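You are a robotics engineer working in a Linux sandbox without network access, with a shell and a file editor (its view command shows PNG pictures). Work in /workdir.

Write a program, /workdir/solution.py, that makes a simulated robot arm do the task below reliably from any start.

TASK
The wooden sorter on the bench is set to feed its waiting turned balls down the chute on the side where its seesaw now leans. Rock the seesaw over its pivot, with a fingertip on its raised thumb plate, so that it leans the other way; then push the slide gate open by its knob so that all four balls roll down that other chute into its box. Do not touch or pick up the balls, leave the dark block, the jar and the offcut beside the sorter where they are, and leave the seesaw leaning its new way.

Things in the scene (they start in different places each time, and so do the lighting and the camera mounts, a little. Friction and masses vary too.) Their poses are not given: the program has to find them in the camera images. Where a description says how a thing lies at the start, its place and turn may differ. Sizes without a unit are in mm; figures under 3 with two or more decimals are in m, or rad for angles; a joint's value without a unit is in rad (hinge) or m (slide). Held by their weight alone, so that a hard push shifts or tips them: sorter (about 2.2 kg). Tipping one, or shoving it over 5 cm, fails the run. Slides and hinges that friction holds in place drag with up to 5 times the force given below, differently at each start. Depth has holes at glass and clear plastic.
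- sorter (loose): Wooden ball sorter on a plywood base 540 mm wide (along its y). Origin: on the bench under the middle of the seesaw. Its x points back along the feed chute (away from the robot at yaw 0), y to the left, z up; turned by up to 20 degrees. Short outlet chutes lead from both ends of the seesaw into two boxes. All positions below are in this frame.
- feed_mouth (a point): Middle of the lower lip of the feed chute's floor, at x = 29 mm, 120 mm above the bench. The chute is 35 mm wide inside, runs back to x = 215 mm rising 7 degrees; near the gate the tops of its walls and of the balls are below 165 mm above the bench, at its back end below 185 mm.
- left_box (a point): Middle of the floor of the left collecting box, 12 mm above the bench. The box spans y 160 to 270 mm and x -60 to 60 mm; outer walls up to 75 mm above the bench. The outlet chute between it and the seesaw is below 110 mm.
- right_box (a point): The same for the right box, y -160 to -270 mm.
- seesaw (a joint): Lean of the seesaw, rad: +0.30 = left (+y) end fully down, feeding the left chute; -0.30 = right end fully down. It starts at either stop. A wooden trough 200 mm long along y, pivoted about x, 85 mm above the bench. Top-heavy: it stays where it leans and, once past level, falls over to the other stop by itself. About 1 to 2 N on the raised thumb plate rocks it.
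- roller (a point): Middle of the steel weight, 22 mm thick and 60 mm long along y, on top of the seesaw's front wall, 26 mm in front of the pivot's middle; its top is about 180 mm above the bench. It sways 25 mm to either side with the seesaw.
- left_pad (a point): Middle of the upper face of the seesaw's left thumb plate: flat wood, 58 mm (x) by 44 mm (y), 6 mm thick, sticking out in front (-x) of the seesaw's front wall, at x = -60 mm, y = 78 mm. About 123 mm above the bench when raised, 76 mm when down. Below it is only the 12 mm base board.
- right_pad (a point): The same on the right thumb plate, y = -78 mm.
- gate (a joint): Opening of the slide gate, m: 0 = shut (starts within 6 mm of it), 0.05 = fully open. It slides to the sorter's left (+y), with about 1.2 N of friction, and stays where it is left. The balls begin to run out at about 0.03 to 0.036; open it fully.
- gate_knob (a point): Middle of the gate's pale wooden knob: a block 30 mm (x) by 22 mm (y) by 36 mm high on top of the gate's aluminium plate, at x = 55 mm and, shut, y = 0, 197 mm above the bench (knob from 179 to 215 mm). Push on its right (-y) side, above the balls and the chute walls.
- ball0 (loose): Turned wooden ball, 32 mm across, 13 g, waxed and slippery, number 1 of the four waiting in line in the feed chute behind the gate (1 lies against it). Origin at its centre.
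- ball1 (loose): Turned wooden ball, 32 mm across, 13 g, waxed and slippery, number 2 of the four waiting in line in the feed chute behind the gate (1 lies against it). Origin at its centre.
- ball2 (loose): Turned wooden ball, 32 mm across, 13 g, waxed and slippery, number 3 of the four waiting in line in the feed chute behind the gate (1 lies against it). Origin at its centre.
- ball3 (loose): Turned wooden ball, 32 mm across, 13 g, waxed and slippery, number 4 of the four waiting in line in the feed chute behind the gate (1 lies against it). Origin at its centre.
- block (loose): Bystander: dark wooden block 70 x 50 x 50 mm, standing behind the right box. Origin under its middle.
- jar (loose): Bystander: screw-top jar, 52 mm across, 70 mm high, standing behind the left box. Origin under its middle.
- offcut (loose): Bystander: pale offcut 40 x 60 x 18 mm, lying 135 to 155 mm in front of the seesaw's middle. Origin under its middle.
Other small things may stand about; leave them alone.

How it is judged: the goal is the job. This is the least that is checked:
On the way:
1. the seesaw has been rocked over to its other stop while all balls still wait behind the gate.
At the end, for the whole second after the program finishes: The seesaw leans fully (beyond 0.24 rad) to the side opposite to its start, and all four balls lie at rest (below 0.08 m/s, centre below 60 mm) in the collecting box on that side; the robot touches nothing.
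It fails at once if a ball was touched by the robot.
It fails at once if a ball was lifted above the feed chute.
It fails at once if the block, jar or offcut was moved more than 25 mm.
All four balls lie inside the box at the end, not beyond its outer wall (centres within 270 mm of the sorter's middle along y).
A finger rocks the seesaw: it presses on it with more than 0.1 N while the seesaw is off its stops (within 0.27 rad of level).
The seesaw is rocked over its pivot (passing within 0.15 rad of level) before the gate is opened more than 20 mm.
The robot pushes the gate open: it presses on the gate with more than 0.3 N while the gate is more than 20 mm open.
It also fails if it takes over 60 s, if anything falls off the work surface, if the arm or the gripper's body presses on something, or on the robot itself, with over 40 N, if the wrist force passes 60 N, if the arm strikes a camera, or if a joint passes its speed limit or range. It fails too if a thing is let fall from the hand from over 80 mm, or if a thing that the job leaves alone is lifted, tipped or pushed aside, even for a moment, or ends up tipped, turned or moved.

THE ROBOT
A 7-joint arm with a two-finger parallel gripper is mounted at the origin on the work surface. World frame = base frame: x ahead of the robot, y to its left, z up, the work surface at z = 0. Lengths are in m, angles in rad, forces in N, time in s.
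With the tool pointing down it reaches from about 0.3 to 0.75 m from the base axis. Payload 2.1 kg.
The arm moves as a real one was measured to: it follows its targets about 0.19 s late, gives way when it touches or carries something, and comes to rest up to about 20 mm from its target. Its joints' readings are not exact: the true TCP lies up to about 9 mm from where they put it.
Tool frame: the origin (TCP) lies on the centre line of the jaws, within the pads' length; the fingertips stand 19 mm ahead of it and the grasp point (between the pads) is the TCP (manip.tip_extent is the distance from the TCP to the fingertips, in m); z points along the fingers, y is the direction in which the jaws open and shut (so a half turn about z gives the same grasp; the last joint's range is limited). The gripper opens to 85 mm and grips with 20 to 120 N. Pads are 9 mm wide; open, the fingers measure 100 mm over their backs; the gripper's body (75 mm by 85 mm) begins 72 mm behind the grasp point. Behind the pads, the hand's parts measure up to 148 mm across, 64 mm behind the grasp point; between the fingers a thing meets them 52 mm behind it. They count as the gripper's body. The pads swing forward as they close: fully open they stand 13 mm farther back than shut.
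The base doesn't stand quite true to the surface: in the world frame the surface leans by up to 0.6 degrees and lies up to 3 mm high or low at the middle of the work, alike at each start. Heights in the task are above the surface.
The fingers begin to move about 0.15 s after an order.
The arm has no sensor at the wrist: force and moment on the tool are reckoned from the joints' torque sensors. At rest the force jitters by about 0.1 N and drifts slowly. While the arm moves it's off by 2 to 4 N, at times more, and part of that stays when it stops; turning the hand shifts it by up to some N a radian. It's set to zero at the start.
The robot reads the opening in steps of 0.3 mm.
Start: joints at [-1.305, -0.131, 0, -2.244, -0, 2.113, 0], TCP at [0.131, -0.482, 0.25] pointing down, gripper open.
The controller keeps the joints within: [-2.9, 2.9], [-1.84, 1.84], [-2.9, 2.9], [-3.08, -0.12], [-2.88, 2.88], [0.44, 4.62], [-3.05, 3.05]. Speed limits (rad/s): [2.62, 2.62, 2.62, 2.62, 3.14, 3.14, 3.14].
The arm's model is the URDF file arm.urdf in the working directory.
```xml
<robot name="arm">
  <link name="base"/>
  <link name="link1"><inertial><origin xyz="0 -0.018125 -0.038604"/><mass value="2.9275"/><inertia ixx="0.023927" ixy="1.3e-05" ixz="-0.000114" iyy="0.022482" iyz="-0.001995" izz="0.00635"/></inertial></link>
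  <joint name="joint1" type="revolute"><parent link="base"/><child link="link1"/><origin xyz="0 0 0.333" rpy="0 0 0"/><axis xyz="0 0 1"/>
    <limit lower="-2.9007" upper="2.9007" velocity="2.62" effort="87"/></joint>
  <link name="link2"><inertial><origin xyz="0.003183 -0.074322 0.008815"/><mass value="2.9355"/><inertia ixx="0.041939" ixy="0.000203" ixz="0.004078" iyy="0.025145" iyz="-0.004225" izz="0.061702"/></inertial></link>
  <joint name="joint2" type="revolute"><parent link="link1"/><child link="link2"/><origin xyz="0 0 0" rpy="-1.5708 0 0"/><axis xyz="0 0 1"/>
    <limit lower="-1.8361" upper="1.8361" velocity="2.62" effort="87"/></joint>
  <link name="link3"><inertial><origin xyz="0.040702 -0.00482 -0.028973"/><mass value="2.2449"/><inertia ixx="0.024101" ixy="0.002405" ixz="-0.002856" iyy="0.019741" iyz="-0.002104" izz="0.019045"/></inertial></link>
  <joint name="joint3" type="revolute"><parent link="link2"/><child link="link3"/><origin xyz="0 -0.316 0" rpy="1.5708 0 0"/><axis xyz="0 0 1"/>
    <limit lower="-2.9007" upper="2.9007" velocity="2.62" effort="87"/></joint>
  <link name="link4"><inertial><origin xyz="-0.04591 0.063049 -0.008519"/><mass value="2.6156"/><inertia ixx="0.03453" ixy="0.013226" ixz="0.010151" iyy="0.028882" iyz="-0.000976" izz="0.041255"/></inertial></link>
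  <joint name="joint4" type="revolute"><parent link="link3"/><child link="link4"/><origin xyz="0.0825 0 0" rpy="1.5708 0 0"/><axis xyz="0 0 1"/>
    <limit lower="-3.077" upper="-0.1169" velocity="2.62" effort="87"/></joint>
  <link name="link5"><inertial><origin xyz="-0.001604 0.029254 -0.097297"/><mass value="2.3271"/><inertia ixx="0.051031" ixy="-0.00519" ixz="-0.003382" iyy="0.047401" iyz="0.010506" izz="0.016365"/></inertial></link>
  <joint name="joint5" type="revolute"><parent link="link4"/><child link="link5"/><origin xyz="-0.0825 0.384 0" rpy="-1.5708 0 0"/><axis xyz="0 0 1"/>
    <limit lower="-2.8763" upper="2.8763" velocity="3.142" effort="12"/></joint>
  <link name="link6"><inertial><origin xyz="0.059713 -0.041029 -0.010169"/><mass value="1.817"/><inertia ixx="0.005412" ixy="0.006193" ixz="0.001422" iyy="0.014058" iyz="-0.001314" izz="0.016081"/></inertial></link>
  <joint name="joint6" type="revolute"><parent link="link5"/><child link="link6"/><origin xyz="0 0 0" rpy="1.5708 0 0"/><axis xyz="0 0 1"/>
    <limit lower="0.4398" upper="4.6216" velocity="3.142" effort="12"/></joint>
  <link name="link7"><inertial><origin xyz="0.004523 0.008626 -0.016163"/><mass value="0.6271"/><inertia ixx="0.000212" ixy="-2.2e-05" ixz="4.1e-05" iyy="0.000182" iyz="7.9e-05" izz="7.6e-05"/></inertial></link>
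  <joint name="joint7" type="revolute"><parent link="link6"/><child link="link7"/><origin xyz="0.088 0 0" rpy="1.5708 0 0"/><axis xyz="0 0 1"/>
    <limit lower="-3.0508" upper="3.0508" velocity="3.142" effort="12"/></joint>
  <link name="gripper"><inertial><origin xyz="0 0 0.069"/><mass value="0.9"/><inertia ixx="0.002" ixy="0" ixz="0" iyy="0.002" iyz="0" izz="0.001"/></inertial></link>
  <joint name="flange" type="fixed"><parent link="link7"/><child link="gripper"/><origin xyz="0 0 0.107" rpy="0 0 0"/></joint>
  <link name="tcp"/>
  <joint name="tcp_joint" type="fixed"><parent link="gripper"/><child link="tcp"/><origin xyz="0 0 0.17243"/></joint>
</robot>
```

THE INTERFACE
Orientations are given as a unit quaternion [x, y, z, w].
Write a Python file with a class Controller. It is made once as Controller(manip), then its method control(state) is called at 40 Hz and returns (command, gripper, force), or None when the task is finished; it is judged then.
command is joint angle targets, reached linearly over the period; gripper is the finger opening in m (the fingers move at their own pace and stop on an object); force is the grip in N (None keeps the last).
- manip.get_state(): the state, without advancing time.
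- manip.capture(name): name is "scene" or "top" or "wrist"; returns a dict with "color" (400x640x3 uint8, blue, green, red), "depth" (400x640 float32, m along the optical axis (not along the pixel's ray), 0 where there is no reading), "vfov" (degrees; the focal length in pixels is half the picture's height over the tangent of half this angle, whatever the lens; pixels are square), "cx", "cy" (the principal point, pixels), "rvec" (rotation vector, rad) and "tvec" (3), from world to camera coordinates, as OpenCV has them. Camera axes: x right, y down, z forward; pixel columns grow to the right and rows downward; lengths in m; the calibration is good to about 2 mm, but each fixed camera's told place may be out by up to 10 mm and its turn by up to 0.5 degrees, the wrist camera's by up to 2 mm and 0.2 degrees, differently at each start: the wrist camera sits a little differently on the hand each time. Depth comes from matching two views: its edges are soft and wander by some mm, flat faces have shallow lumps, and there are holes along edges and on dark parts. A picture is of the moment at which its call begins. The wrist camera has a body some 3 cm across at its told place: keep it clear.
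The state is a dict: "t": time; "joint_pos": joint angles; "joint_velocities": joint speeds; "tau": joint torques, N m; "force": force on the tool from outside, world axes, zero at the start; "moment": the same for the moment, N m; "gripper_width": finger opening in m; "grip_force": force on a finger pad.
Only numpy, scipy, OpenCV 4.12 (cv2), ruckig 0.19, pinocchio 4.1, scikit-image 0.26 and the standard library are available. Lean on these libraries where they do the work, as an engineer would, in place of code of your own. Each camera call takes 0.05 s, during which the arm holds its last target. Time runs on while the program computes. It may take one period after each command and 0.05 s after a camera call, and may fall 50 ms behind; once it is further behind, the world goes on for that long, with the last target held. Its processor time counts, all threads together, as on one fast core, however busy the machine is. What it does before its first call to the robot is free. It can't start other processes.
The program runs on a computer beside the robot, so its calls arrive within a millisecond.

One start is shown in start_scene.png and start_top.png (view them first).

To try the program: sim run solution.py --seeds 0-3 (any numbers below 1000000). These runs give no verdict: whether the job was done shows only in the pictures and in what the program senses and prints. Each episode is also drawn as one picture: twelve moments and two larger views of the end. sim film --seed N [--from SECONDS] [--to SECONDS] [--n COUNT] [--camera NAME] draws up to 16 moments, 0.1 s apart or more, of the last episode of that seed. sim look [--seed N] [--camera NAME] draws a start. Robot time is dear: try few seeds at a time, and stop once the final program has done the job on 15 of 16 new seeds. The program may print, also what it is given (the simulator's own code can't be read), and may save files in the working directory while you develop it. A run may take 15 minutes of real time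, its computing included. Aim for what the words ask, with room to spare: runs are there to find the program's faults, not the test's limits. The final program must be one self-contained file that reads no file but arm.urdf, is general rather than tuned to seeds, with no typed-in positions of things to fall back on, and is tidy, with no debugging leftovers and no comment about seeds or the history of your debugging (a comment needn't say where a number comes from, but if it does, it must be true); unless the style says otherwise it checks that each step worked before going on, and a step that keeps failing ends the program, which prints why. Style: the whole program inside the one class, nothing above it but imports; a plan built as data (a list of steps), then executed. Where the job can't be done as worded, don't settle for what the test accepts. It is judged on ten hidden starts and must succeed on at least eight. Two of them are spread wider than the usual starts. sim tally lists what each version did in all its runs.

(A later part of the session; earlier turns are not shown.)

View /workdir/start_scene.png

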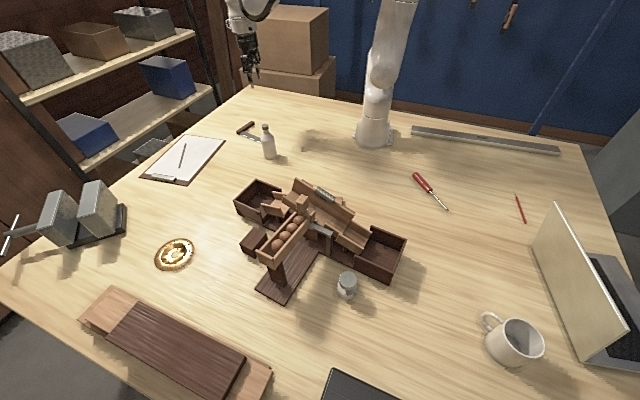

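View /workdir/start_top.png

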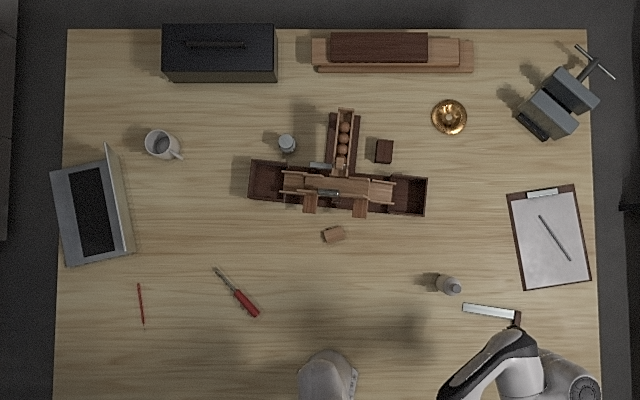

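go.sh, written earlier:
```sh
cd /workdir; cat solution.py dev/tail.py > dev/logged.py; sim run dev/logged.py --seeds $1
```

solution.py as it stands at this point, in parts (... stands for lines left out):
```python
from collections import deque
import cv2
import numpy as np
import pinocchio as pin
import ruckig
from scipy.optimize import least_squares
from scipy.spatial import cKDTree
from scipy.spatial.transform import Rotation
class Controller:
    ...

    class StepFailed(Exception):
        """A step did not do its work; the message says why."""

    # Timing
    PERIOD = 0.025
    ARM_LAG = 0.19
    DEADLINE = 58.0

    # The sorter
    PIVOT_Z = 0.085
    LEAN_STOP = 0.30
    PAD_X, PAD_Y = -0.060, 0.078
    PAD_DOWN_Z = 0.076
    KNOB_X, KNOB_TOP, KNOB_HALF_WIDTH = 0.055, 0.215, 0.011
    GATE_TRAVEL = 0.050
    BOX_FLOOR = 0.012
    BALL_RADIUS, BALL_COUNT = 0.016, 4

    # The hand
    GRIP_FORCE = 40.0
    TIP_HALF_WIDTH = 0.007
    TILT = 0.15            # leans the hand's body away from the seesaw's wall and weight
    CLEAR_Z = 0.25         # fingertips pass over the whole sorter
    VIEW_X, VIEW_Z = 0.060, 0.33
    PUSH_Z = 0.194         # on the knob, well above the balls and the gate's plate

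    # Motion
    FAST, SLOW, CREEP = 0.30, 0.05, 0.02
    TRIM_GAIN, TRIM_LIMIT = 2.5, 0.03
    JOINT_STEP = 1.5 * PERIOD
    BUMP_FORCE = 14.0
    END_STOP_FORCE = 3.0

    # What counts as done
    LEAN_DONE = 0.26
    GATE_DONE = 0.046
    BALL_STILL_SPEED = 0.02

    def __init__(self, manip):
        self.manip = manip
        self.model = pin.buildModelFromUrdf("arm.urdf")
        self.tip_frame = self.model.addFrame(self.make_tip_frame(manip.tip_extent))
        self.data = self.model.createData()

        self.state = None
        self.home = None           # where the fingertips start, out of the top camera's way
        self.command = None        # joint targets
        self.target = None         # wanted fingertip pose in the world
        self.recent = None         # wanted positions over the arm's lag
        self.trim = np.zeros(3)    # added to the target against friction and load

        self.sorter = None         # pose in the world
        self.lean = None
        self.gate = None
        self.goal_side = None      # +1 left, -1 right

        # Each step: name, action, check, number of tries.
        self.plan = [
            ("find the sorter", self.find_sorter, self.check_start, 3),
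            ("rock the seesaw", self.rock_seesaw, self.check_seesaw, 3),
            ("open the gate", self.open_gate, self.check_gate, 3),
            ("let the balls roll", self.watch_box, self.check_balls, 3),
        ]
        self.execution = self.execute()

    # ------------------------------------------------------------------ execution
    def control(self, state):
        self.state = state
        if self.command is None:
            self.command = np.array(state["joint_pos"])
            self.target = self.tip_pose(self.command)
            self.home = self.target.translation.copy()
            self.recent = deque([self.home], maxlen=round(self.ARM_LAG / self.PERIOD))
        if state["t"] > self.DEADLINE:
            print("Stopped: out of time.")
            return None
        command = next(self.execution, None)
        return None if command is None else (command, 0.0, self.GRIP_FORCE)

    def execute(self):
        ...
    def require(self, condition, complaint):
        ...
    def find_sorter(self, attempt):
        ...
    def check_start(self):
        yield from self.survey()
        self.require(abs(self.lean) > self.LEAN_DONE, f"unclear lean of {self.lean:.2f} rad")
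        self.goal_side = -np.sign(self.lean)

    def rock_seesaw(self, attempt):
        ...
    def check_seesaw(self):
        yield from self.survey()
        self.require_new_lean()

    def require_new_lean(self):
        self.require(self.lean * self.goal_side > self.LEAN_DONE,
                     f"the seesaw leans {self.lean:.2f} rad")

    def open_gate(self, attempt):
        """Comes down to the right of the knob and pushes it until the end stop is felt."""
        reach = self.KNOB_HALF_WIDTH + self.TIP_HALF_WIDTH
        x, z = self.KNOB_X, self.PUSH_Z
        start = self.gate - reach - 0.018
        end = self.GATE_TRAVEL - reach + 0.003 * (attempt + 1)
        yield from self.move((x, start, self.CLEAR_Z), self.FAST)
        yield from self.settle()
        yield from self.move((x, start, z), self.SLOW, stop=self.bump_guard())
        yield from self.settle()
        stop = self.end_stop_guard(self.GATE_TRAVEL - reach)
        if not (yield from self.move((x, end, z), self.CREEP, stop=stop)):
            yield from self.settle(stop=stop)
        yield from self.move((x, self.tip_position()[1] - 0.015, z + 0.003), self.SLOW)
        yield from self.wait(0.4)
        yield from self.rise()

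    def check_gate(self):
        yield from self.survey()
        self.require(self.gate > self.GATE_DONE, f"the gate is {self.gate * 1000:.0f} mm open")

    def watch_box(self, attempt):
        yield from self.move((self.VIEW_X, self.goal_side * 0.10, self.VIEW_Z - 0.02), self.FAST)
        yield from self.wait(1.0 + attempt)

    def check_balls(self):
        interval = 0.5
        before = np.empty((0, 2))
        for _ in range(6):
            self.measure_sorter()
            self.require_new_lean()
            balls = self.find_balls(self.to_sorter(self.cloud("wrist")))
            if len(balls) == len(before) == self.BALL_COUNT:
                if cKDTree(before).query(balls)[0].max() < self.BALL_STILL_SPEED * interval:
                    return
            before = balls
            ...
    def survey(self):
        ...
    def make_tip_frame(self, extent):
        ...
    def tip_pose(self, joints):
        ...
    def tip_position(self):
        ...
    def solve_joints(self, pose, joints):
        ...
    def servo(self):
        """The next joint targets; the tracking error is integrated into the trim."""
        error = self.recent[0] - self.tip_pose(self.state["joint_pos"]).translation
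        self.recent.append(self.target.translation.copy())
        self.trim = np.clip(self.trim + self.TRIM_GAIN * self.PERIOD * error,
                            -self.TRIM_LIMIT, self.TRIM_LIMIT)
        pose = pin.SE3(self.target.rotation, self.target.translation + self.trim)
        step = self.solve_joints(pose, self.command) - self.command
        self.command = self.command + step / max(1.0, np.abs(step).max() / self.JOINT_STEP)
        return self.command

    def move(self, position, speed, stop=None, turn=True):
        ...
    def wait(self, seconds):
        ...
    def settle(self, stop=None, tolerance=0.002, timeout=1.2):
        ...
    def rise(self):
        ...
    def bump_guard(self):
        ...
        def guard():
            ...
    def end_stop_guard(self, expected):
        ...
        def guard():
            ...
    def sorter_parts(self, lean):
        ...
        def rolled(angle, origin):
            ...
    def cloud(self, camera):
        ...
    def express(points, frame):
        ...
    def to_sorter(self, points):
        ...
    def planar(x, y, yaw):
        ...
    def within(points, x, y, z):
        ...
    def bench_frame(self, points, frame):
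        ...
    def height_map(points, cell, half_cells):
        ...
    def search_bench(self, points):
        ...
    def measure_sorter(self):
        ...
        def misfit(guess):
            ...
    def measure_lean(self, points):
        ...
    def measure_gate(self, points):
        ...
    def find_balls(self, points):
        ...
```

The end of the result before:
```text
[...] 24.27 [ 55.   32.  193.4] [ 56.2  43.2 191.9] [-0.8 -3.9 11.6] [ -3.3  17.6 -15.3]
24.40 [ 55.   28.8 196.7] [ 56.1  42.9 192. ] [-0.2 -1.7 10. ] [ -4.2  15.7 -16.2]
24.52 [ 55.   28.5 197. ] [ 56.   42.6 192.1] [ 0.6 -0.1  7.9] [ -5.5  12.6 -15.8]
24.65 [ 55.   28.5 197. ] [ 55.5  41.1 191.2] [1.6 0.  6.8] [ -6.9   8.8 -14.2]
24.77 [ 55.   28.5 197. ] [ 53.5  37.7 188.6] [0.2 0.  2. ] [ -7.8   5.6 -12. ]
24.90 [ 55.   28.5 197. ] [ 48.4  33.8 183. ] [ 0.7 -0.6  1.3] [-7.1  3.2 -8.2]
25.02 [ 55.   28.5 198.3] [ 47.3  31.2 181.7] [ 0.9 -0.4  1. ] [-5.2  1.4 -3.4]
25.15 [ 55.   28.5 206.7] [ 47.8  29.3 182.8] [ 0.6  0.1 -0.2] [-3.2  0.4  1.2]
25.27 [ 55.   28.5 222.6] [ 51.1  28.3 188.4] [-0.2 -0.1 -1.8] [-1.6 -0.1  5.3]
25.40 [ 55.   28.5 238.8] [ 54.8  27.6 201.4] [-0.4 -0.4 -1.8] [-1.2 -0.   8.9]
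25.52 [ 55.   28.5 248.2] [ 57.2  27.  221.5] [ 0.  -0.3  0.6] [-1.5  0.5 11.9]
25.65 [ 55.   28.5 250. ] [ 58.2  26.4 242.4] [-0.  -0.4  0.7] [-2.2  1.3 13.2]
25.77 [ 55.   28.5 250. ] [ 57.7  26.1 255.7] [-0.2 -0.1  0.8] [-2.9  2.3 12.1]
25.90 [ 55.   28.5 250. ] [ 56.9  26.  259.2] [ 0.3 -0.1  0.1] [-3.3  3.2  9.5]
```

```bash
cd /workdir; python3 - <<'E'
s=open('solution.py').read()
a=s.index("    def open_gate("); b=s.index("    def check_gate(")
s=s[:a]+'''    def open_gate(self, attempt):
        """Pushes the knob's right side until the end stop is felt.

        A stiff gate can drag as much as the sorter does on the bench, so the finger's
        shoulder bears down on the knob meanwhile and pins the sorter in place.
        """
        shift = np.linalg.norm(self.sorter.translation - self.sorter_start)
        self.require(shift < self.SHIFT_LIMIT, f"the sorter has slid {shift * 1000:.0f} mm")
        x, reach = self.KNOB_X, self.KNOB_HALF_WIDTH + self.TIP_HALF_WIDTH
        touching, fully_open = self.gate - reach, self.GATE_TRAVEL - reach
        beside, bearing = (self.KNOB_TOP - self.SHOULDER + dz for dz in (0.008, -0.008))

        yield from self.move((x, touching - 0.018, self.CLEAR_Z), self.FAST)
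        yield from self.settle()
        yield from self.move((x, touching - 0.018, beside), self.SLOW, stop=self.bump_guard())
        yield from self.settle()
        unloaded = self.trim.copy()
        try:
            yield from self.move((x, touching + 0.003, beside), self.CREEP, stop=self.bump_guard())
            self.trim_floor[2] = self.trim[2] - self.BEARING_TRIM
            yield from self.move((x, touching + 0.003, bearing), self.CREEP)
            yield from self.wait(0.4)
            end, stop = fully_open + 0.003 * (attempt + 1), self.end_stop_guard(fully_open)
            if not (yield from self.move((x, end, bearing), self.CREEP, stop=stop)):
                yield from self.settle(stop=stop, timeout=0.6)
        finally:
            self.trim, self.trim_floor[2] = unloaded, -self.TRIM_LIMIT
        yield from self.move((x, self.tip_position()[1] - 0.006, beside + 0.01), 2 * self.SLOW)
        yield from self.rise()

'''+s[b:]
s=s.replace('''    TIP_HALF_WIDTH = 0.007
''','''    TIP_HALF_WIDTH = 0.0055
    SHOULDER = 0.024       # the finger's back steps outward this far above its tip
''')
s=s.replace('''    PUSH_Z = 0.194         # on the knob, well above the balls and the gate's plate
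''','')
s=s.replace('''    JOINT_STEP =''','''    BEARING_TRIM = 0.010   # bounds the downward force on the knob, to about 11 N
    JOINT_STEP =''')
s=s.replace("END_STOP_FORCE = 3.0\n","END_STOP_FORCE = 2.5\n    SHIFT_LIMIT = 0.02     # no more pushes once the sorter has slid this far\n")
s=s.replace('''friction and load
''','''friction and load
        self.trim_floor = np.full(3, -self.TRIM_LIMIT)
''')
s=s.replace("-self.TRIM_LIMIT, self.TRIM_LIMIT)","self.trim_floor, self.TRIM_LIMIT)")
s=s.replace('''        self.lean = None
''','''        self.sorter_start = None   # its position before anything was touched
        self.lean = None
''')
s=s.replace('''        self.goal_side = -np.sign(self.lean)
''','''        self.goal_side = -np.sign(self.lean)
        self.sorter_start = self.sorter.translation.copy()
''')
s=s.replace('''        if state["t"] > self.DEADLINE:
            print("Stopped: out of time.")
            return None
''','''        if state["t"] > self.DEADLINE and not self.out_of_time:
            print("Stopped: out of time.")
            self.out_of_time = True
            self.execution.close()
            self.execution = self.rise()
''')
s=s.replace("DEADLINE = 58.0","DEADLINE = 56.0")
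s=s.replace('''        self.execution = self.execute()
''','''        self.execution = self.execute()
        self.out_of_time = False
''')
open('solution.py','w').write(s)
E
cat > dev/sum.py <<'E'
import sys,pickle,numpy as np
np.set_printoptions(precision=1,suppress=True,linewidth=170)
for f in sys.argv[1:]:
    L,_=pickle.load(open(f,'rb'))
    b=np.where(abs(L[:,3]-.183)<1e-4)[0]; b=b[abs(L[b,1]-.055)<1e-3]; B=L[b]; A=L[b[0]-100:b[-1]+40]
    F0=L[b[0]-100,7:10]; P=L[L[:,6]<.13]
    print('push z',np.percentile(B[10:,6],[0,100])*1e3,'min z',(A[:,6].min()*1e3).round(1),'x',np.percentile(B[:,4],[0,100])*1e3,'end y',(A[:,5].max()*1e3).round(1),'F',np.median(B[:,7:10],0)-F0,'| pad x',np.percentile(P[:,4],[0,100])*1e3,'y',np.percentile(P[:,5],[0,100])*1e3,'zmin',(P[:,6].min()*1e3).round(1))
E
bash dev/go.sh 2-5 | tee dev/out | grep -v balls; python3 dev/sum.py $(grep -o '/workdir/dev/log.*pkl' dev/out)
```

```text
seed 2: ran (29.99 s, 1.04 s of it while the program computed)
  peaks (forces smoothed over 0.04 s; joint_speed as a share of its limit): {'wrist_N': 13.4, 'joint_speed': 0.35}
  printed:
    t 4.5 [ 0.4896 -0.1319  0.0061] yaw -0.300 lean 0.301
       gate 0.0050
    t 14.2 [ 0.4898 -0.1319  0.0064] yaw -0.300 lean -0.299
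       gate 0.0039
    t 25.5 [ 0.4914 -0.1321  0.0066] yaw -0.294 lean -0.300
       gate 0.0485
    t 27.6 [ 0.4894 -0.1339  0.0054] yaw -0.295 lean -0.299
    t 28.3 [ 0.4896 -0.1339  0.0054] yaw -0.298 lean -0.300
    /workdir/dev/log_17992244540.pkl
seed 3: ran (30.21 s, 0.78 s of it while the program computed)
  peaks (forces smoothed over 0.04 s; joint_speed as a share of its limit): {'wrist_N': 13.36, 'joint_speed': 0.34}
  printed:
    t 4.9 [0.5    0.0244 0.0055] yaw 0.042 lean -0.300
       gate 0.0027
    t 14.6 [0.4998 0.0255 0.0058] yaw 0.043 lean 0.300
       gate 0.0027
    t 25.9 [0.4997 0.0253 0.0059] yaw 0.046 lean 0.300
       gate 0.0486
    t 28.0 [0.499  0.0276 0.0064] yaw 0.046 lean 0.299
    t 28.7 [0.4997 0.0276 0.0064] yaw 0.044 lean 0.298
    /workdir/dev/log_17992244528.pkl
seed 4: ran (30.29 s, 0.94 s of it while the program computed)
  peaks (forces smoothed over 0.04 s; joint_speed as a share of its limit): {'wrist_N': 17.32, 'joint_speed': 0.41}
  printed:
    t 4.7 [ 0.5877 -0.0423  0.0028] yaw -0.306 lean 0.298
       gate 0.0022
    t 14.4 [ 0.5885 -0.0428  0.0028] yaw -0.305 lean -0.301
       gate 0.0023
    t 25.9 [ 0.5888 -0.0431  0.003 ] yaw -0.301 lean -0.300
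       gate 0.0486
    t 28.0 [ 0.5876 -0.0442  0.0019] yaw -0.303 lean -0.301
    t 28.7 [ 0.5879 -0.0443  0.0019] yaw -0.304 lean -0.300
    /workdir/dev/log_17992244545.pkl
seed 5: ran (30.76 s, 0.93 s of it while the program computed)
  peaks (forces smoothed over 0.04 s; joint_speed as a share of its limit): {'wrist_N': 15.81, 'joint_speed': 0.28}
  printed:
    t 5.0 [0.5407 0.0977 0.0036] yaw -0.165 lean -0.299
       gate 0.0020
    t 14.7 [0.5404 0.0983 0.0036] yaw -0.165 lean 0.299
       gate 0.0023
    t 26.3 [0.5409 0.0978 0.0038] yaw -0.165 lean 0.301
       gate 0.0490
    t 28.4 [0.5402 0.1    0.0036] yaw -0.165 lean 0.299
    t 29.1 [0.5403 0.0999 0.0037] yaw -0.167 lean 0.299
    /workdir/dev/log_17992244546.pkl
seed 2 drawn, picture: /workdir/pics/film_11_2.png
seed 3 drawn, picture: /workdir/pics/film_11_3.png
seed 4 drawn, picture: /workdir/pics/film_11_4.png
seed 5 drawn, picture: /workdir/pics/film_11_5.png
4 run
push z [191.4 191.8] min z 191.4 x [56.4 57.5] end y 33.9 F [-3.3 -5.2  9.9] | pad x [-70.5 -61.4] y [-76.8 -75.1] zmin 84.0
push z [191.5 192. ] min z 191.5 x [56.1 57.2] end y 34.5 F [-2.4 -5.7 10.2] | pad x [-70.4 -61.4] y [72.4 77.5] zmin 84.0
push z [194.7 194.9] min z 194.7 x [54.4 55.2] end y 33.7 F [-6.6 -1.8 11.6] | pad x [-71.  -60.5] y [-77.9 -75.2] zmin 84.2
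push z [193.6 193.8] min z 193.6 x [55.6 56.2] end y 32.9 F [-1.5 -6.5 12.2] | pad x [-69.8 -59.2] y [73.5 78.1] zmin 84.2
```

```bash
cd /workdir; sed -i "s/SHOULDER = 0.024       # the finger's back steps outward this far/SHOULDER = 0.022       # the finger's back steps outward about this far/" solution.py; sed -n 1,235p solution.py; awk 'length>100' solution.py; sim run solution.py --seeds 100-103
```

```text
from collections import deque

import cv2
import numpy as np
import pinocchio as pin
import ruckig
from scipy.optimize import least_squares
from scipy.spatial import cKDTree
from scipy.spatial.transform import Rotation


class Controller:
    """Rocks the sorter's seesaw over, then pushes its gate open, with the shut fingertips.

    The top camera finds the sorter and the wrist camera fixes its pose and checks every
    step. Hand positions are those of the fingertips, in the sorter's frame; units are SI.
    """

    class StepFailed(Exception):
        """A step did not do its work; the message says why."""

    # Timing
    PERIOD = 0.025
    ARM_LAG = 0.19
    DEADLINE = 56.0

    # The sorter
    PIVOT_Z = 0.085
    LEAN_STOP = 0.30
    PAD_X, PAD_Y = -0.060, 0.078
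    PAD_DOWN_Z = 0.076
    KNOB_X, KNOB_TOP, KNOB_HALF_WIDTH = 0.055, 0.215, 0.011
    GATE_TRAVEL = 0.050
    BOX_FLOOR = 0.012
    BALL_RADIUS, BALL_COUNT = 0.016, 4

    # The hand
    GRIP_FORCE = 40.0
    TIP_HALF_WIDTH = 0.0055
    SHOULDER = 0.022       # the finger's back steps outward about this far above its tip
    TILT = 0.15            # leans the hand's body away from the seesaw's wall and weight
    CLEAR_Z = 0.25         # fingertips pass over the whole sorter
    VIEW_X, VIEW_Z = 0.060, 0.33

    # Motion
    FAST, SLOW, CREEP = 0.30, 0.05, 0.02
    TRIM_GAIN, TRIM_LIMIT = 2.5, 0.03
    BEARING_TRIM = 0.010   # bounds the downward force on the knob, to about 11 N
    JOINT_STEP = 1.5 * PERIOD
    BUMP_FORCE = 14.0
    END_STOP_FORCE = 2.5
    SHIFT_LIMIT = 0.02     # no more pushes once the sorter has slid this far

    # What counts as done
    LEAN_DONE = 0.26
    GATE_DONE = 0.046
    BALL_STILL_SPEED = 0.02

    def __init__(self, manip):
        self.manip = manip
        self.model = pin.buildModelFromUrdf("arm.urdf")
        self.tip_frame = self.model.addFrame(self.make_tip_frame(manip.tip_extent))
        self.data = self.model.createData()

        self.state = None
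        self.home = None           # where the fingertips start, out of the top camera's way
        self.command = None        # joint targets
        self.target = None         # wanted fingertip pose in the world
        self.recent = None         # wanted positions over the arm's lag
        self.trim = np.zeros(3)    # added to the target against friction and load
        self.trim_floor = np.full(3, -self.TRIM_LIMIT)

        self.sorter = None         # pose in the world
        self.sorter_start = None   # its position before anything was touched
        self.lean = None
        self.gate = None
        self.goal_side = None      # +1 left, -1 right

        # Each step: name, action, check, number of tries.
        self.plan = [
            ("find the sorter", self.find_sorter, self.check_start, 3),
            ("rock the seesaw", self.rock_seesaw, self.check_seesaw, 3),
            ("open the gate", self.open_gate, self.check_gate, 3),
            ("let the balls roll", self.watch_box, self.check_balls, 3),
        ]
        self.execution = self.execute()
        self.out_of_time = False

    # ------------------------------------------------------------------ execution

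    def control(self, state):
        self.state = state
        if self.command is None:
            self.command = np.array(state["joint_pos"])
            self.target = self.tip_pose(self.command)
            self.home = self.target.translation.copy()
            self.recent = deque([self.home], maxlen=round(self.ARM_LAG / self.PERIOD))
        if state["t"] > self.DEADLINE and not self.out_of_time:
            print("Stopped: out of time.")
            self.out_of_time = True
            self.execution.close()
            self.execution = self.rise()
        command = next(self.execution, None)
        return None if command is None else (command, 0.0, self.GRIP_FORCE)

    def execute(self):
        for name, action, check, tries in self.plan:
            for attempt in range(tries):
                try:
                    yield from action(attempt)
                    yield from check()
                    break
                except self.StepFailed as failure:
                    print(f"Step '{name}', try {attempt + 1} of {tries}: {failure}.")
                    yield from self.rise()
            else:
                print(f"Stopped: could not {name}.")
                return
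        side = "left" if self.goal_side > 0 else "right"
        print(f"Done: seesaw at {self.lean:+.2f} rad, gate {self.gate * 1000:.0f} mm open, "
              f"all balls at rest in the {side} box.")

    def require(self, condition, complaint):
        if not condition:
            raise self.StepFailed(complaint)

    # ------------------------------------------------------------------ steps

    def find_sorter(self, attempt):
        if self.sorter is not None:
            x, y, _ = self.to_sorter(self.home)
            yield from self.move((x, y, self.VIEW_Z), self.FAST, turn=False)
        self.sorter = self.search_bench(self.cloud("top"))
        yield from self.rise()

    def check_start(self):
        yield from self.survey()
        self.require(abs(self.lean) > self.LEAN_DONE, f"unclear lean of {self.lean:.2f} rad")
        self.goal_side = -np.sign(self.lean)
        self.sorter_start = self.sorter.translation.copy()

    def rock_seesaw(self, attempt):
        """Presses the raised plate well past level, but short of the stop."""
        x, y = self.PAD_X - 0.006, self.goal_side * (self.PAD_Y - 0.002)
        low = self.PAD_DOWN_Z + 0.012 - 0.005 * attempt
        yield from self.move((x, y, self.CLEAR_Z - 0.02), self.FAST)
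        yield from self.move((x, y, 0.155), self.FAST / 3, stop=self.bump_guard())
        yield from self.settle()
        yield from self.move((x, y, low), self.SLOW, stop=self.bump_guard())
        yield from self.settle(stop=self.bump_guard())
        yield from self.rise()

    def check_seesaw(self):
        yield from self.survey()
        self.require_new_lean()

    def require_new_lean(self):
        self.require(self.lean * self.goal_side > self.LEAN_DONE,
                     f"the seesaw leans {self.lean:.2f} rad")

    def open_gate(self, attempt):
        """Pushes the knob's right side until the end stop is felt.

        A stiff gate can drag as much as the sorter does on the bench, so the finger's
        shoulder bears down on the knob meanwhile and pins the sorter in place.
        """
        shift = np.linalg.norm(self.sorter.translation - self.sorter_start)
        self.require(shift < self.SHIFT_LIMIT, f"the sorter has slid {shift * 1000:.0f} mm")
        x, reach = self.KNOB_X, self.KNOB_HALF_WIDTH + self.TIP_HALF_WIDTH
        touching, fully_open = self.gate - reach, self.GATE_TRAVEL - reach
        beside, bearing = (self.KNOB_TOP - self.SHOULDER + dz for dz in (0.008, -0.008))

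        yield from self.move((x, touching - 0.018, self.CLEAR_Z), self.FAST)
        yield from self.settle()
        yield from self.move((x, touching - 0.018, beside), self.SLOW, stop=self.bump_guard())
        yield from self.settle()
        unloaded = self.trim.copy()
        try:
            yield from self.move((x, touching + 0.003, beside), self.CREEP, stop=self.bump_guard())
            self.trim_floor[2] = self.trim[2] - self.BEARING_TRIM
            yield from self.move((x, touching + 0.003, bearing), self.CREEP)
            yield from self.wait(0.4)
            end, stop = fully_open + 0.003 * (attempt + 1), self.end_stop_guard(fully_open)
            if not (yield from self.move((x, end, bearing), self.CREEP, stop=stop)):
                yield from self.settle(stop=stop, timeout=0.6)
        finally:
            self.trim, self.trim_floor[2] = unloaded, -self.TRIM_LIMIT
        yield from self.move((x, self.tip_position()[1] - 0.006, beside + 0.01), 2 * self.SLOW)
        yield from self.rise()

    def check_gate(self):
        yield from self.survey()
        self.require(self.gate > self.GATE_DONE, f"the gate is {self.gate * 1000:.0f} mm open")

    def watch_box(self, attempt):
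        yield from self.move((self.VIEW_X, self.goal_side * 0.10, self.VIEW_Z - 0.02), self.FAST)
        yield from self.wait(1.0 + attempt)

    def check_balls(self):
        interval = 0.5
        before = np.empty((0, 2))
        for _ in range(6):
            self.measure_sorter()
            self.require_new_lean()
            balls = self.find_balls(self.to_sorter(self.cloud("wrist")))
            if len(balls) == len(before) == self.BALL_COUNT:
                if cKDTree(before).query(balls)[0].max() < self.BALL_STILL_SPEED * interval:
                    return
            before = balls
            yield from self.wait(interval)
        self.require(len(balls) == self.BALL_COUNT, f"{len(balls)} balls seen in the box")
        raise self.StepFailed("the balls are still rolling")

    def survey(self):
        """Looks at the whole sorter from above and updates its pose, lean and gate."""
        yield from self.move((self.VIEW_X, 0.0, self.VIEW_Z), self.FAST)
        yield from self.wait(0.6)
        self.gate = self.measure_gate(self.measure_sorter())

    # ------------------------------------------------------------------ motion

    def make_tip_frame(self, extent):
        tcp = self.model.frames[self.model.getFrameId("tcp")]
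        placement = tcp.placement * pin.SE3(np.eye(3), np.array([0.0, 0.0, extent]))
        return pin.Frame("tip", tcp.parentJoint, placement, pin.FrameType.OP_FRAME)

    def tip_pose(self, joints):
        pin.framesForwardKinematics(self.model, self.data, np.asarray(joints))
        return self.data.oMf[self.tip_frame].copy()

    def tip_position(self):
        return self.to_sorter(self.tip_pose(self.state["joint_pos"]).translation)

    def solve_joints(self, pose, joints):
        """Damped inverse kinematics from nearby joints, keeping the elbow upright."""
seed 100: ran (30.23 s, 0.86 s of it while the program computed)
  peaks (forces smoothed over 0.04 s; joint_speed as a share of its limit): {'wrist_N': 12.47, 'joint_speed': 0.4}
  printed:
    Done: seesaw at -0.30 rad, gate 49 mm open, all balls at rest in the right box.
seed 101: ran (30.7 s, 1.05 s of it while the program computed)
  peaks (forces smoothed over 0.04 s; joint_speed as a share of its limit): {'wrist_N': 10.66, 'joint_speed': 0.36}
  printed:
    Done: seesaw at +0.30 rad, gate 49 mm open, all balls at rest in the left box.
seed 102: ran (30.45 s, 0.85 s of it while the program computed)
  peaks (forces smoothed over 0.04 s; joint_speed as a share of its limit): {'wrist_N': 11.23, 'joint_speed': 0.4}
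  printed:
    Done: seesaw at -0.30 rad, gate 48 mm open, all balls at rest in the right box.
seed 103: ran (30.87 s, 0.94 s of it while the program computed)
  peaks (forces smoothed over 0.04 s; joint_speed as a share of its limit): {'wrist_N': 10.55, 'joint_speed': 0.32}
  printed:
    Done: seesaw at -0.30 rad, gate 48 mm open, all balls at rest in the right box.
seed 100 drawn, picture: /workdir/pics/film_15_100.png
seed 101 drawn, picture: /workdir/pics/film_15_101.png
seed 102 drawn, picture: /workdir/pics/film_15_102.png
seed 103 drawn, picture: /workdir/pics/film_15_103.png
4 run
```

```bash
cd /workdir; sim film --seed 101 --from 8.5 --to 11.5 --n 8 --camera wrist; sim run solution.py --seeds 104-109 | grep -v -e printed: -e drawn
```

```text
picture: /workdir/pics/part_1_101.png
seed 104: ran (30.19 s, 0.89 s of it while the program computed)
  peaks (forces smoothed over 0.04 s; joint_speed as a share of its limit): {'wrist_N': 13.51, 'joint_speed': 0.31}
    Done: seesaw at +0.30 rad, gate 48 mm open, all balls at rest in the left box.
seed 105: ran (30.91 s, 0.86 s of it while the program computed)
  peaks (forces smoothed over 0.04 s; joint_speed as a share of its limit): {'wrist_N': 10.95, 'joint_speed': 0.29}
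    Done: seesaw at +0.30 rad, gate 49 mm open, all balls at rest in the left box.
seed 106: ran (30.94 s, 1.04 s of it while the program computed)
  peaks (forces smoothed over 0.04 s; joint_speed as a share of its limit): {'wrist_N': 12.22, 'joint_speed': 0.36}
    Done: seesaw at -0.30 rad, gate 51 mm open, all balls at rest in the right box.
seed 107: ran (31.06 s, 0.91 s of it while the program computed)
  peaks (forces smoothed over 0.04 s; joint_speed as a share of its limit): {'wrist_N': 13.53, 'joint_speed': 0.35}
    Done: seesaw at +0.30 rad, gate 48 mm open, all balls at rest in the left box.
seed 108: ran (30.52 s, 0.84 s of it while the program computed)
  peaks (forces smoothed over 0.04 s; joint_speed as a share of its limit): {'wrist_N': 12.62, 'joint_speed': 0.28}
    Done: seesaw at +0.30 rad, gate 48 mm open, all balls at rest in the left box.
seed 109: ran (30.72 s, 0.95 s of it while the program computed)
  peaks (forces smoothed over 0.04 s; joint_speed as a share of its limit): {'wrist_N': 12.93, 'joint_speed': 0.4}
    Done: seesaw at -0.30 rad, gate 49 mm open, all balls at rest in the right box.
6 run
```

View /workdir/pics/part_1_101.png

```bash
cd /workdir; sim run solution.py --seeds 110-115 | grep -v -e printed: -e drawn; sim tally | tail -3; python3 -c "
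import cv2,numpy as np,glob
I=[cv2.resize(cv2.imread(glob.glob('pics/film_*_%d.png'%s)[0])[675:,:600],(480,360)) for s in range(100,116)]
cv2.imwrite('dev/a.png',np.vstack([np.hstack(I[i:i+4]) for i in range(0,16,4)]))"
```

View /workdir/dev/a.png

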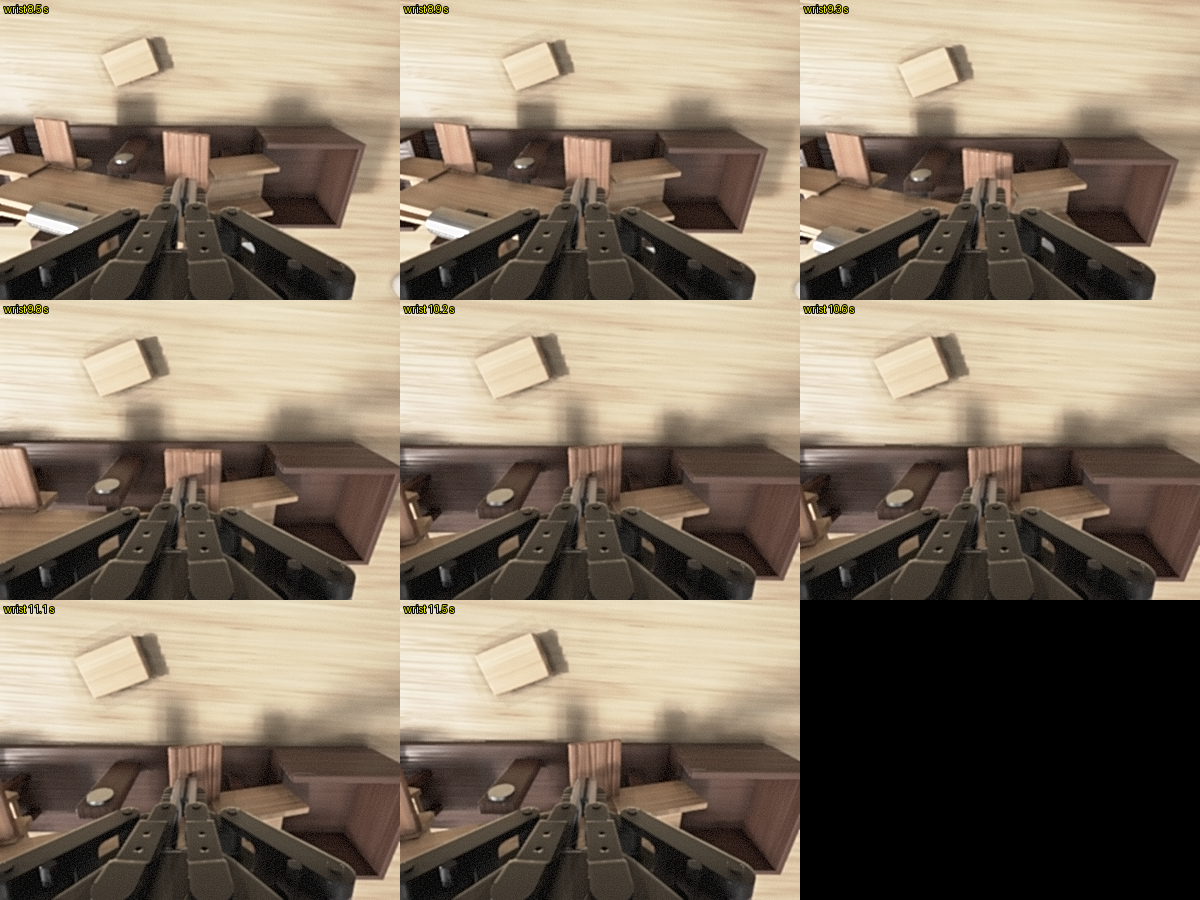

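```text
seed 110: ran (30.19 s, 0.87 s of it while the program computed)
  peaks (forces smoothed over 0.04 s; joint_speed as a share of its limit): {'wrist_N': 10.93, 'joint_speed': 0.36}
    Done: seesaw at +0.30 rad, gate 48 mm open, all balls at rest in the left box.
seed 111: ran (30.12 s, 0.94 s of it while the program computed)
  peaks (forces smoothed over 0.04 s; joint_speed as a share of its limit): {'wrist_N': 11.06, 'joint_speed': 0.32}
    Done: seesaw at -0.30 rad, gate 49 mm open, all balls at rest in the right box.
seed 112: ran (30.42 s, 0.88 s of it while the program computed)
  peaks (forces smoothed over 0.04 s; joint_speed as a share of its limit): {'wrist_N': 12.33, 'joint_speed': 0.26}
    Done: seesaw at +0.30 rad, gate 49 mm open, all balls at rest in the left box.
seed 113: ran (29.76 s, 0.81 s of it while the program computed)
  peaks (forces smoothed over 0.04 s; joint_speed as a share of its limit): {'wrist_N': 10.99, 'joint_speed': 0.36}
    Done: seesaw at +0.30 rad, gate 49 mm open, all balls at rest in the left box.
seed 114: ran (29.79 s, 0.92 s of it while the program computed)
  peaks (forces smoothed over 0.04 s; joint_speed as a share of its limit): {'wrist_N': 9.94, 'joint_speed': 0.27}
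    Done: seesaw at -0.30 rad, gate 48 mm open, all balls at rest in the right box.
seed 115: ran (30.12 s, 0.92 s of it while the program computed)
  peaks (forces smoothed over 0.04 s; joint_speed as a share of its limit): {'wrist_N': 10.48, 'joint_speed': 0.4}
    Done: seesaw at +0.30 rad, gate 49 mm open, all balls at rest in the left box.
6 run
version 6, dev/exp.py: 1 runs, on seeds 2; peak wrist force 15 N, highest fall 22 mm, largest shift of a thing to be left alone 0 mm
version 7, dev/logged.py: 4 runs, on seeds 2-5; peak wrist force 17 N, highest fall 24 mm, largest shift of a thing to be left alone 0 mm
version 8, solution.py as it stands: 16 runs, on seeds 100-115; peak wrist force 14 N, highest fall 25 mm, largest shift of a thing to be left alone 0 mm
```

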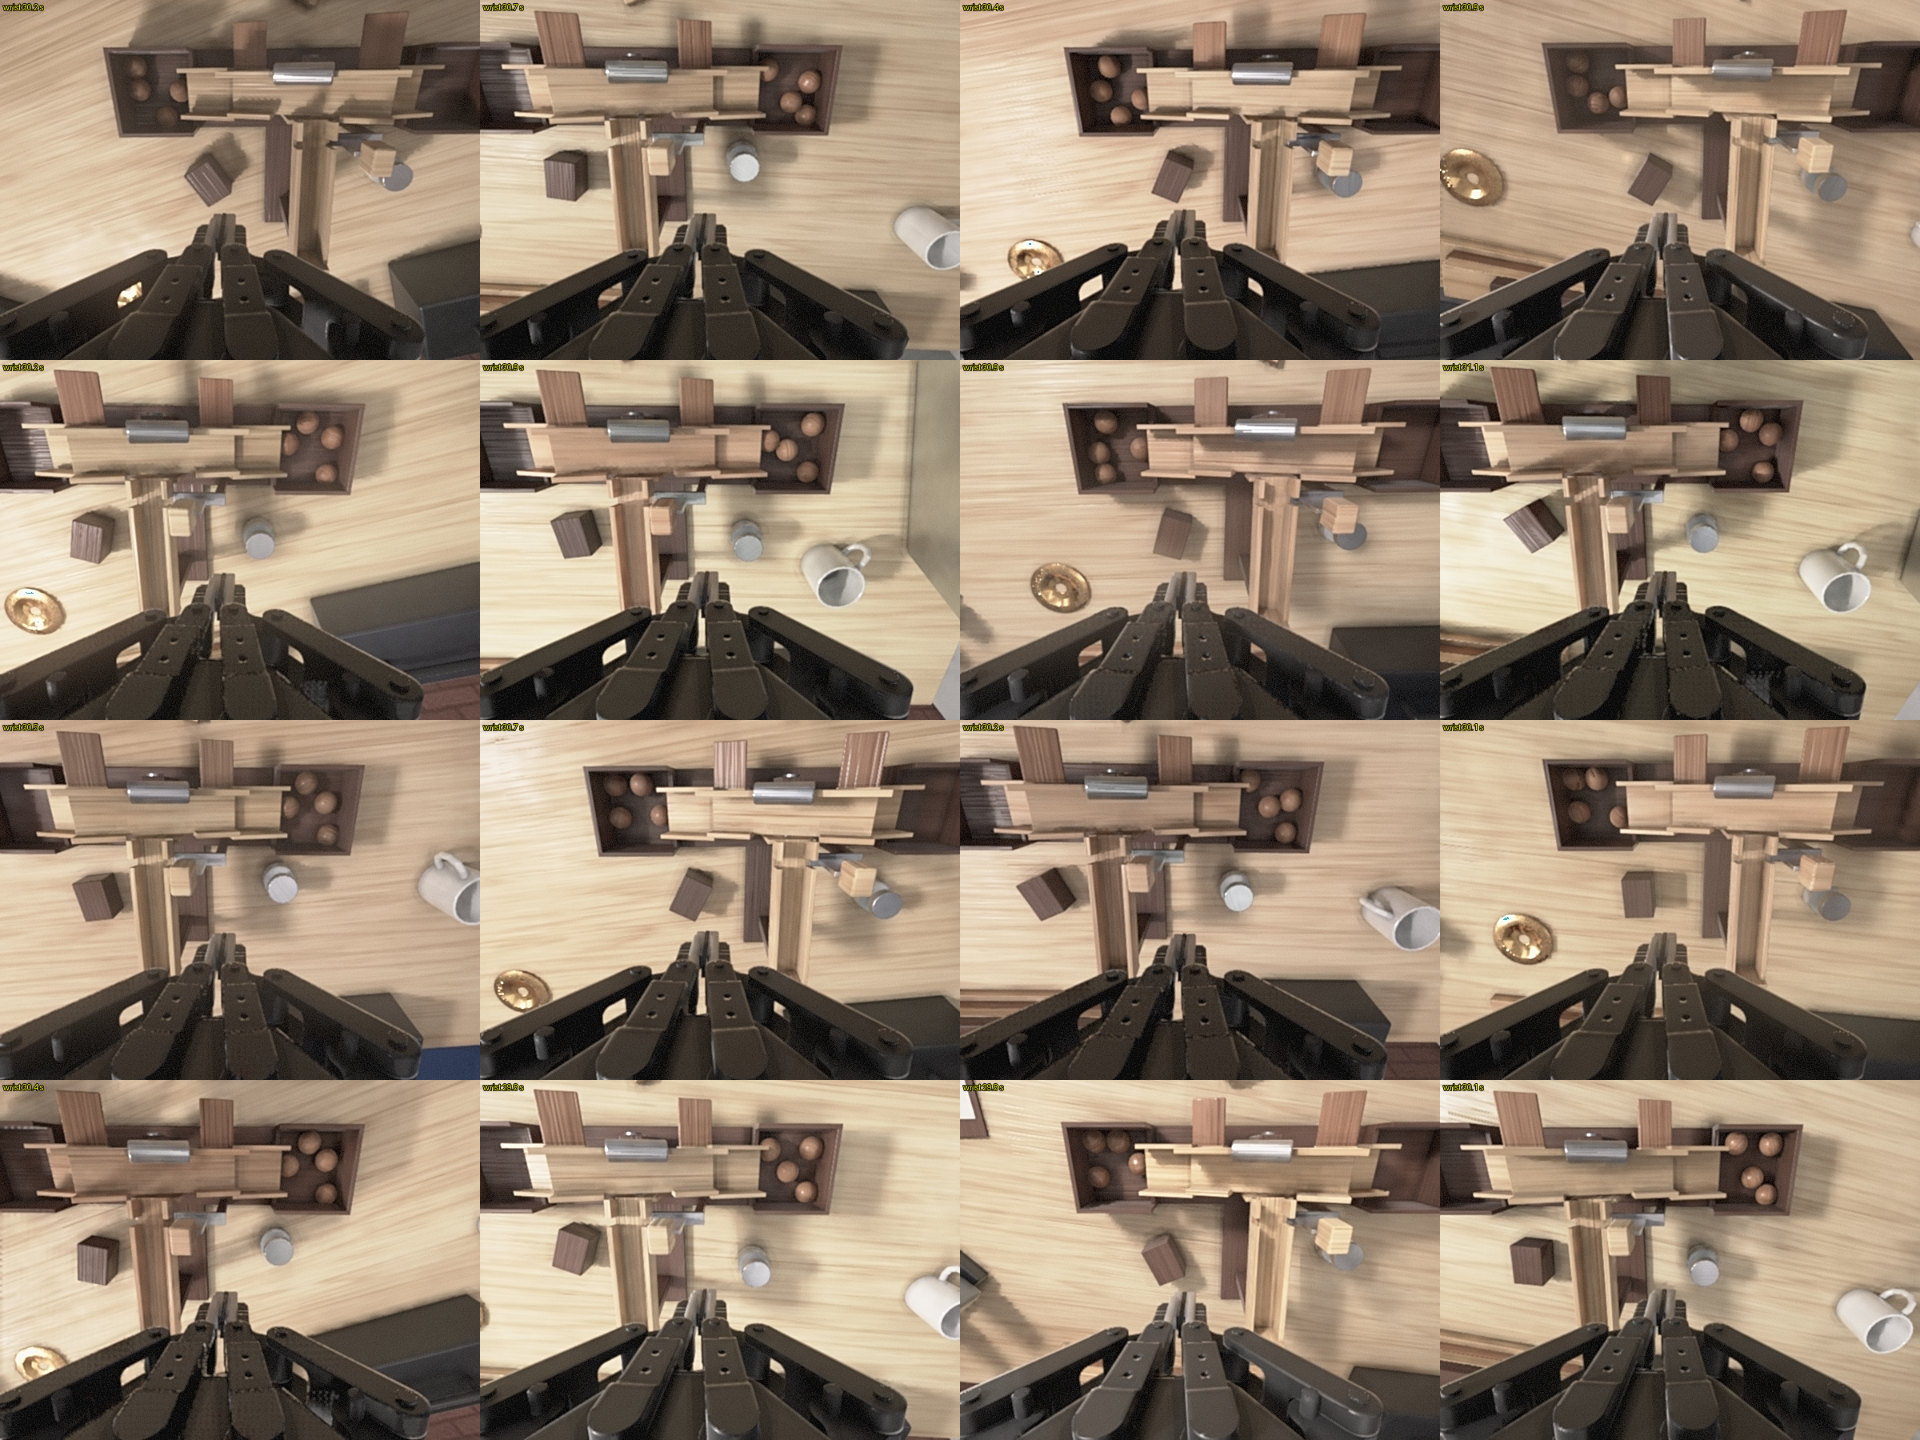

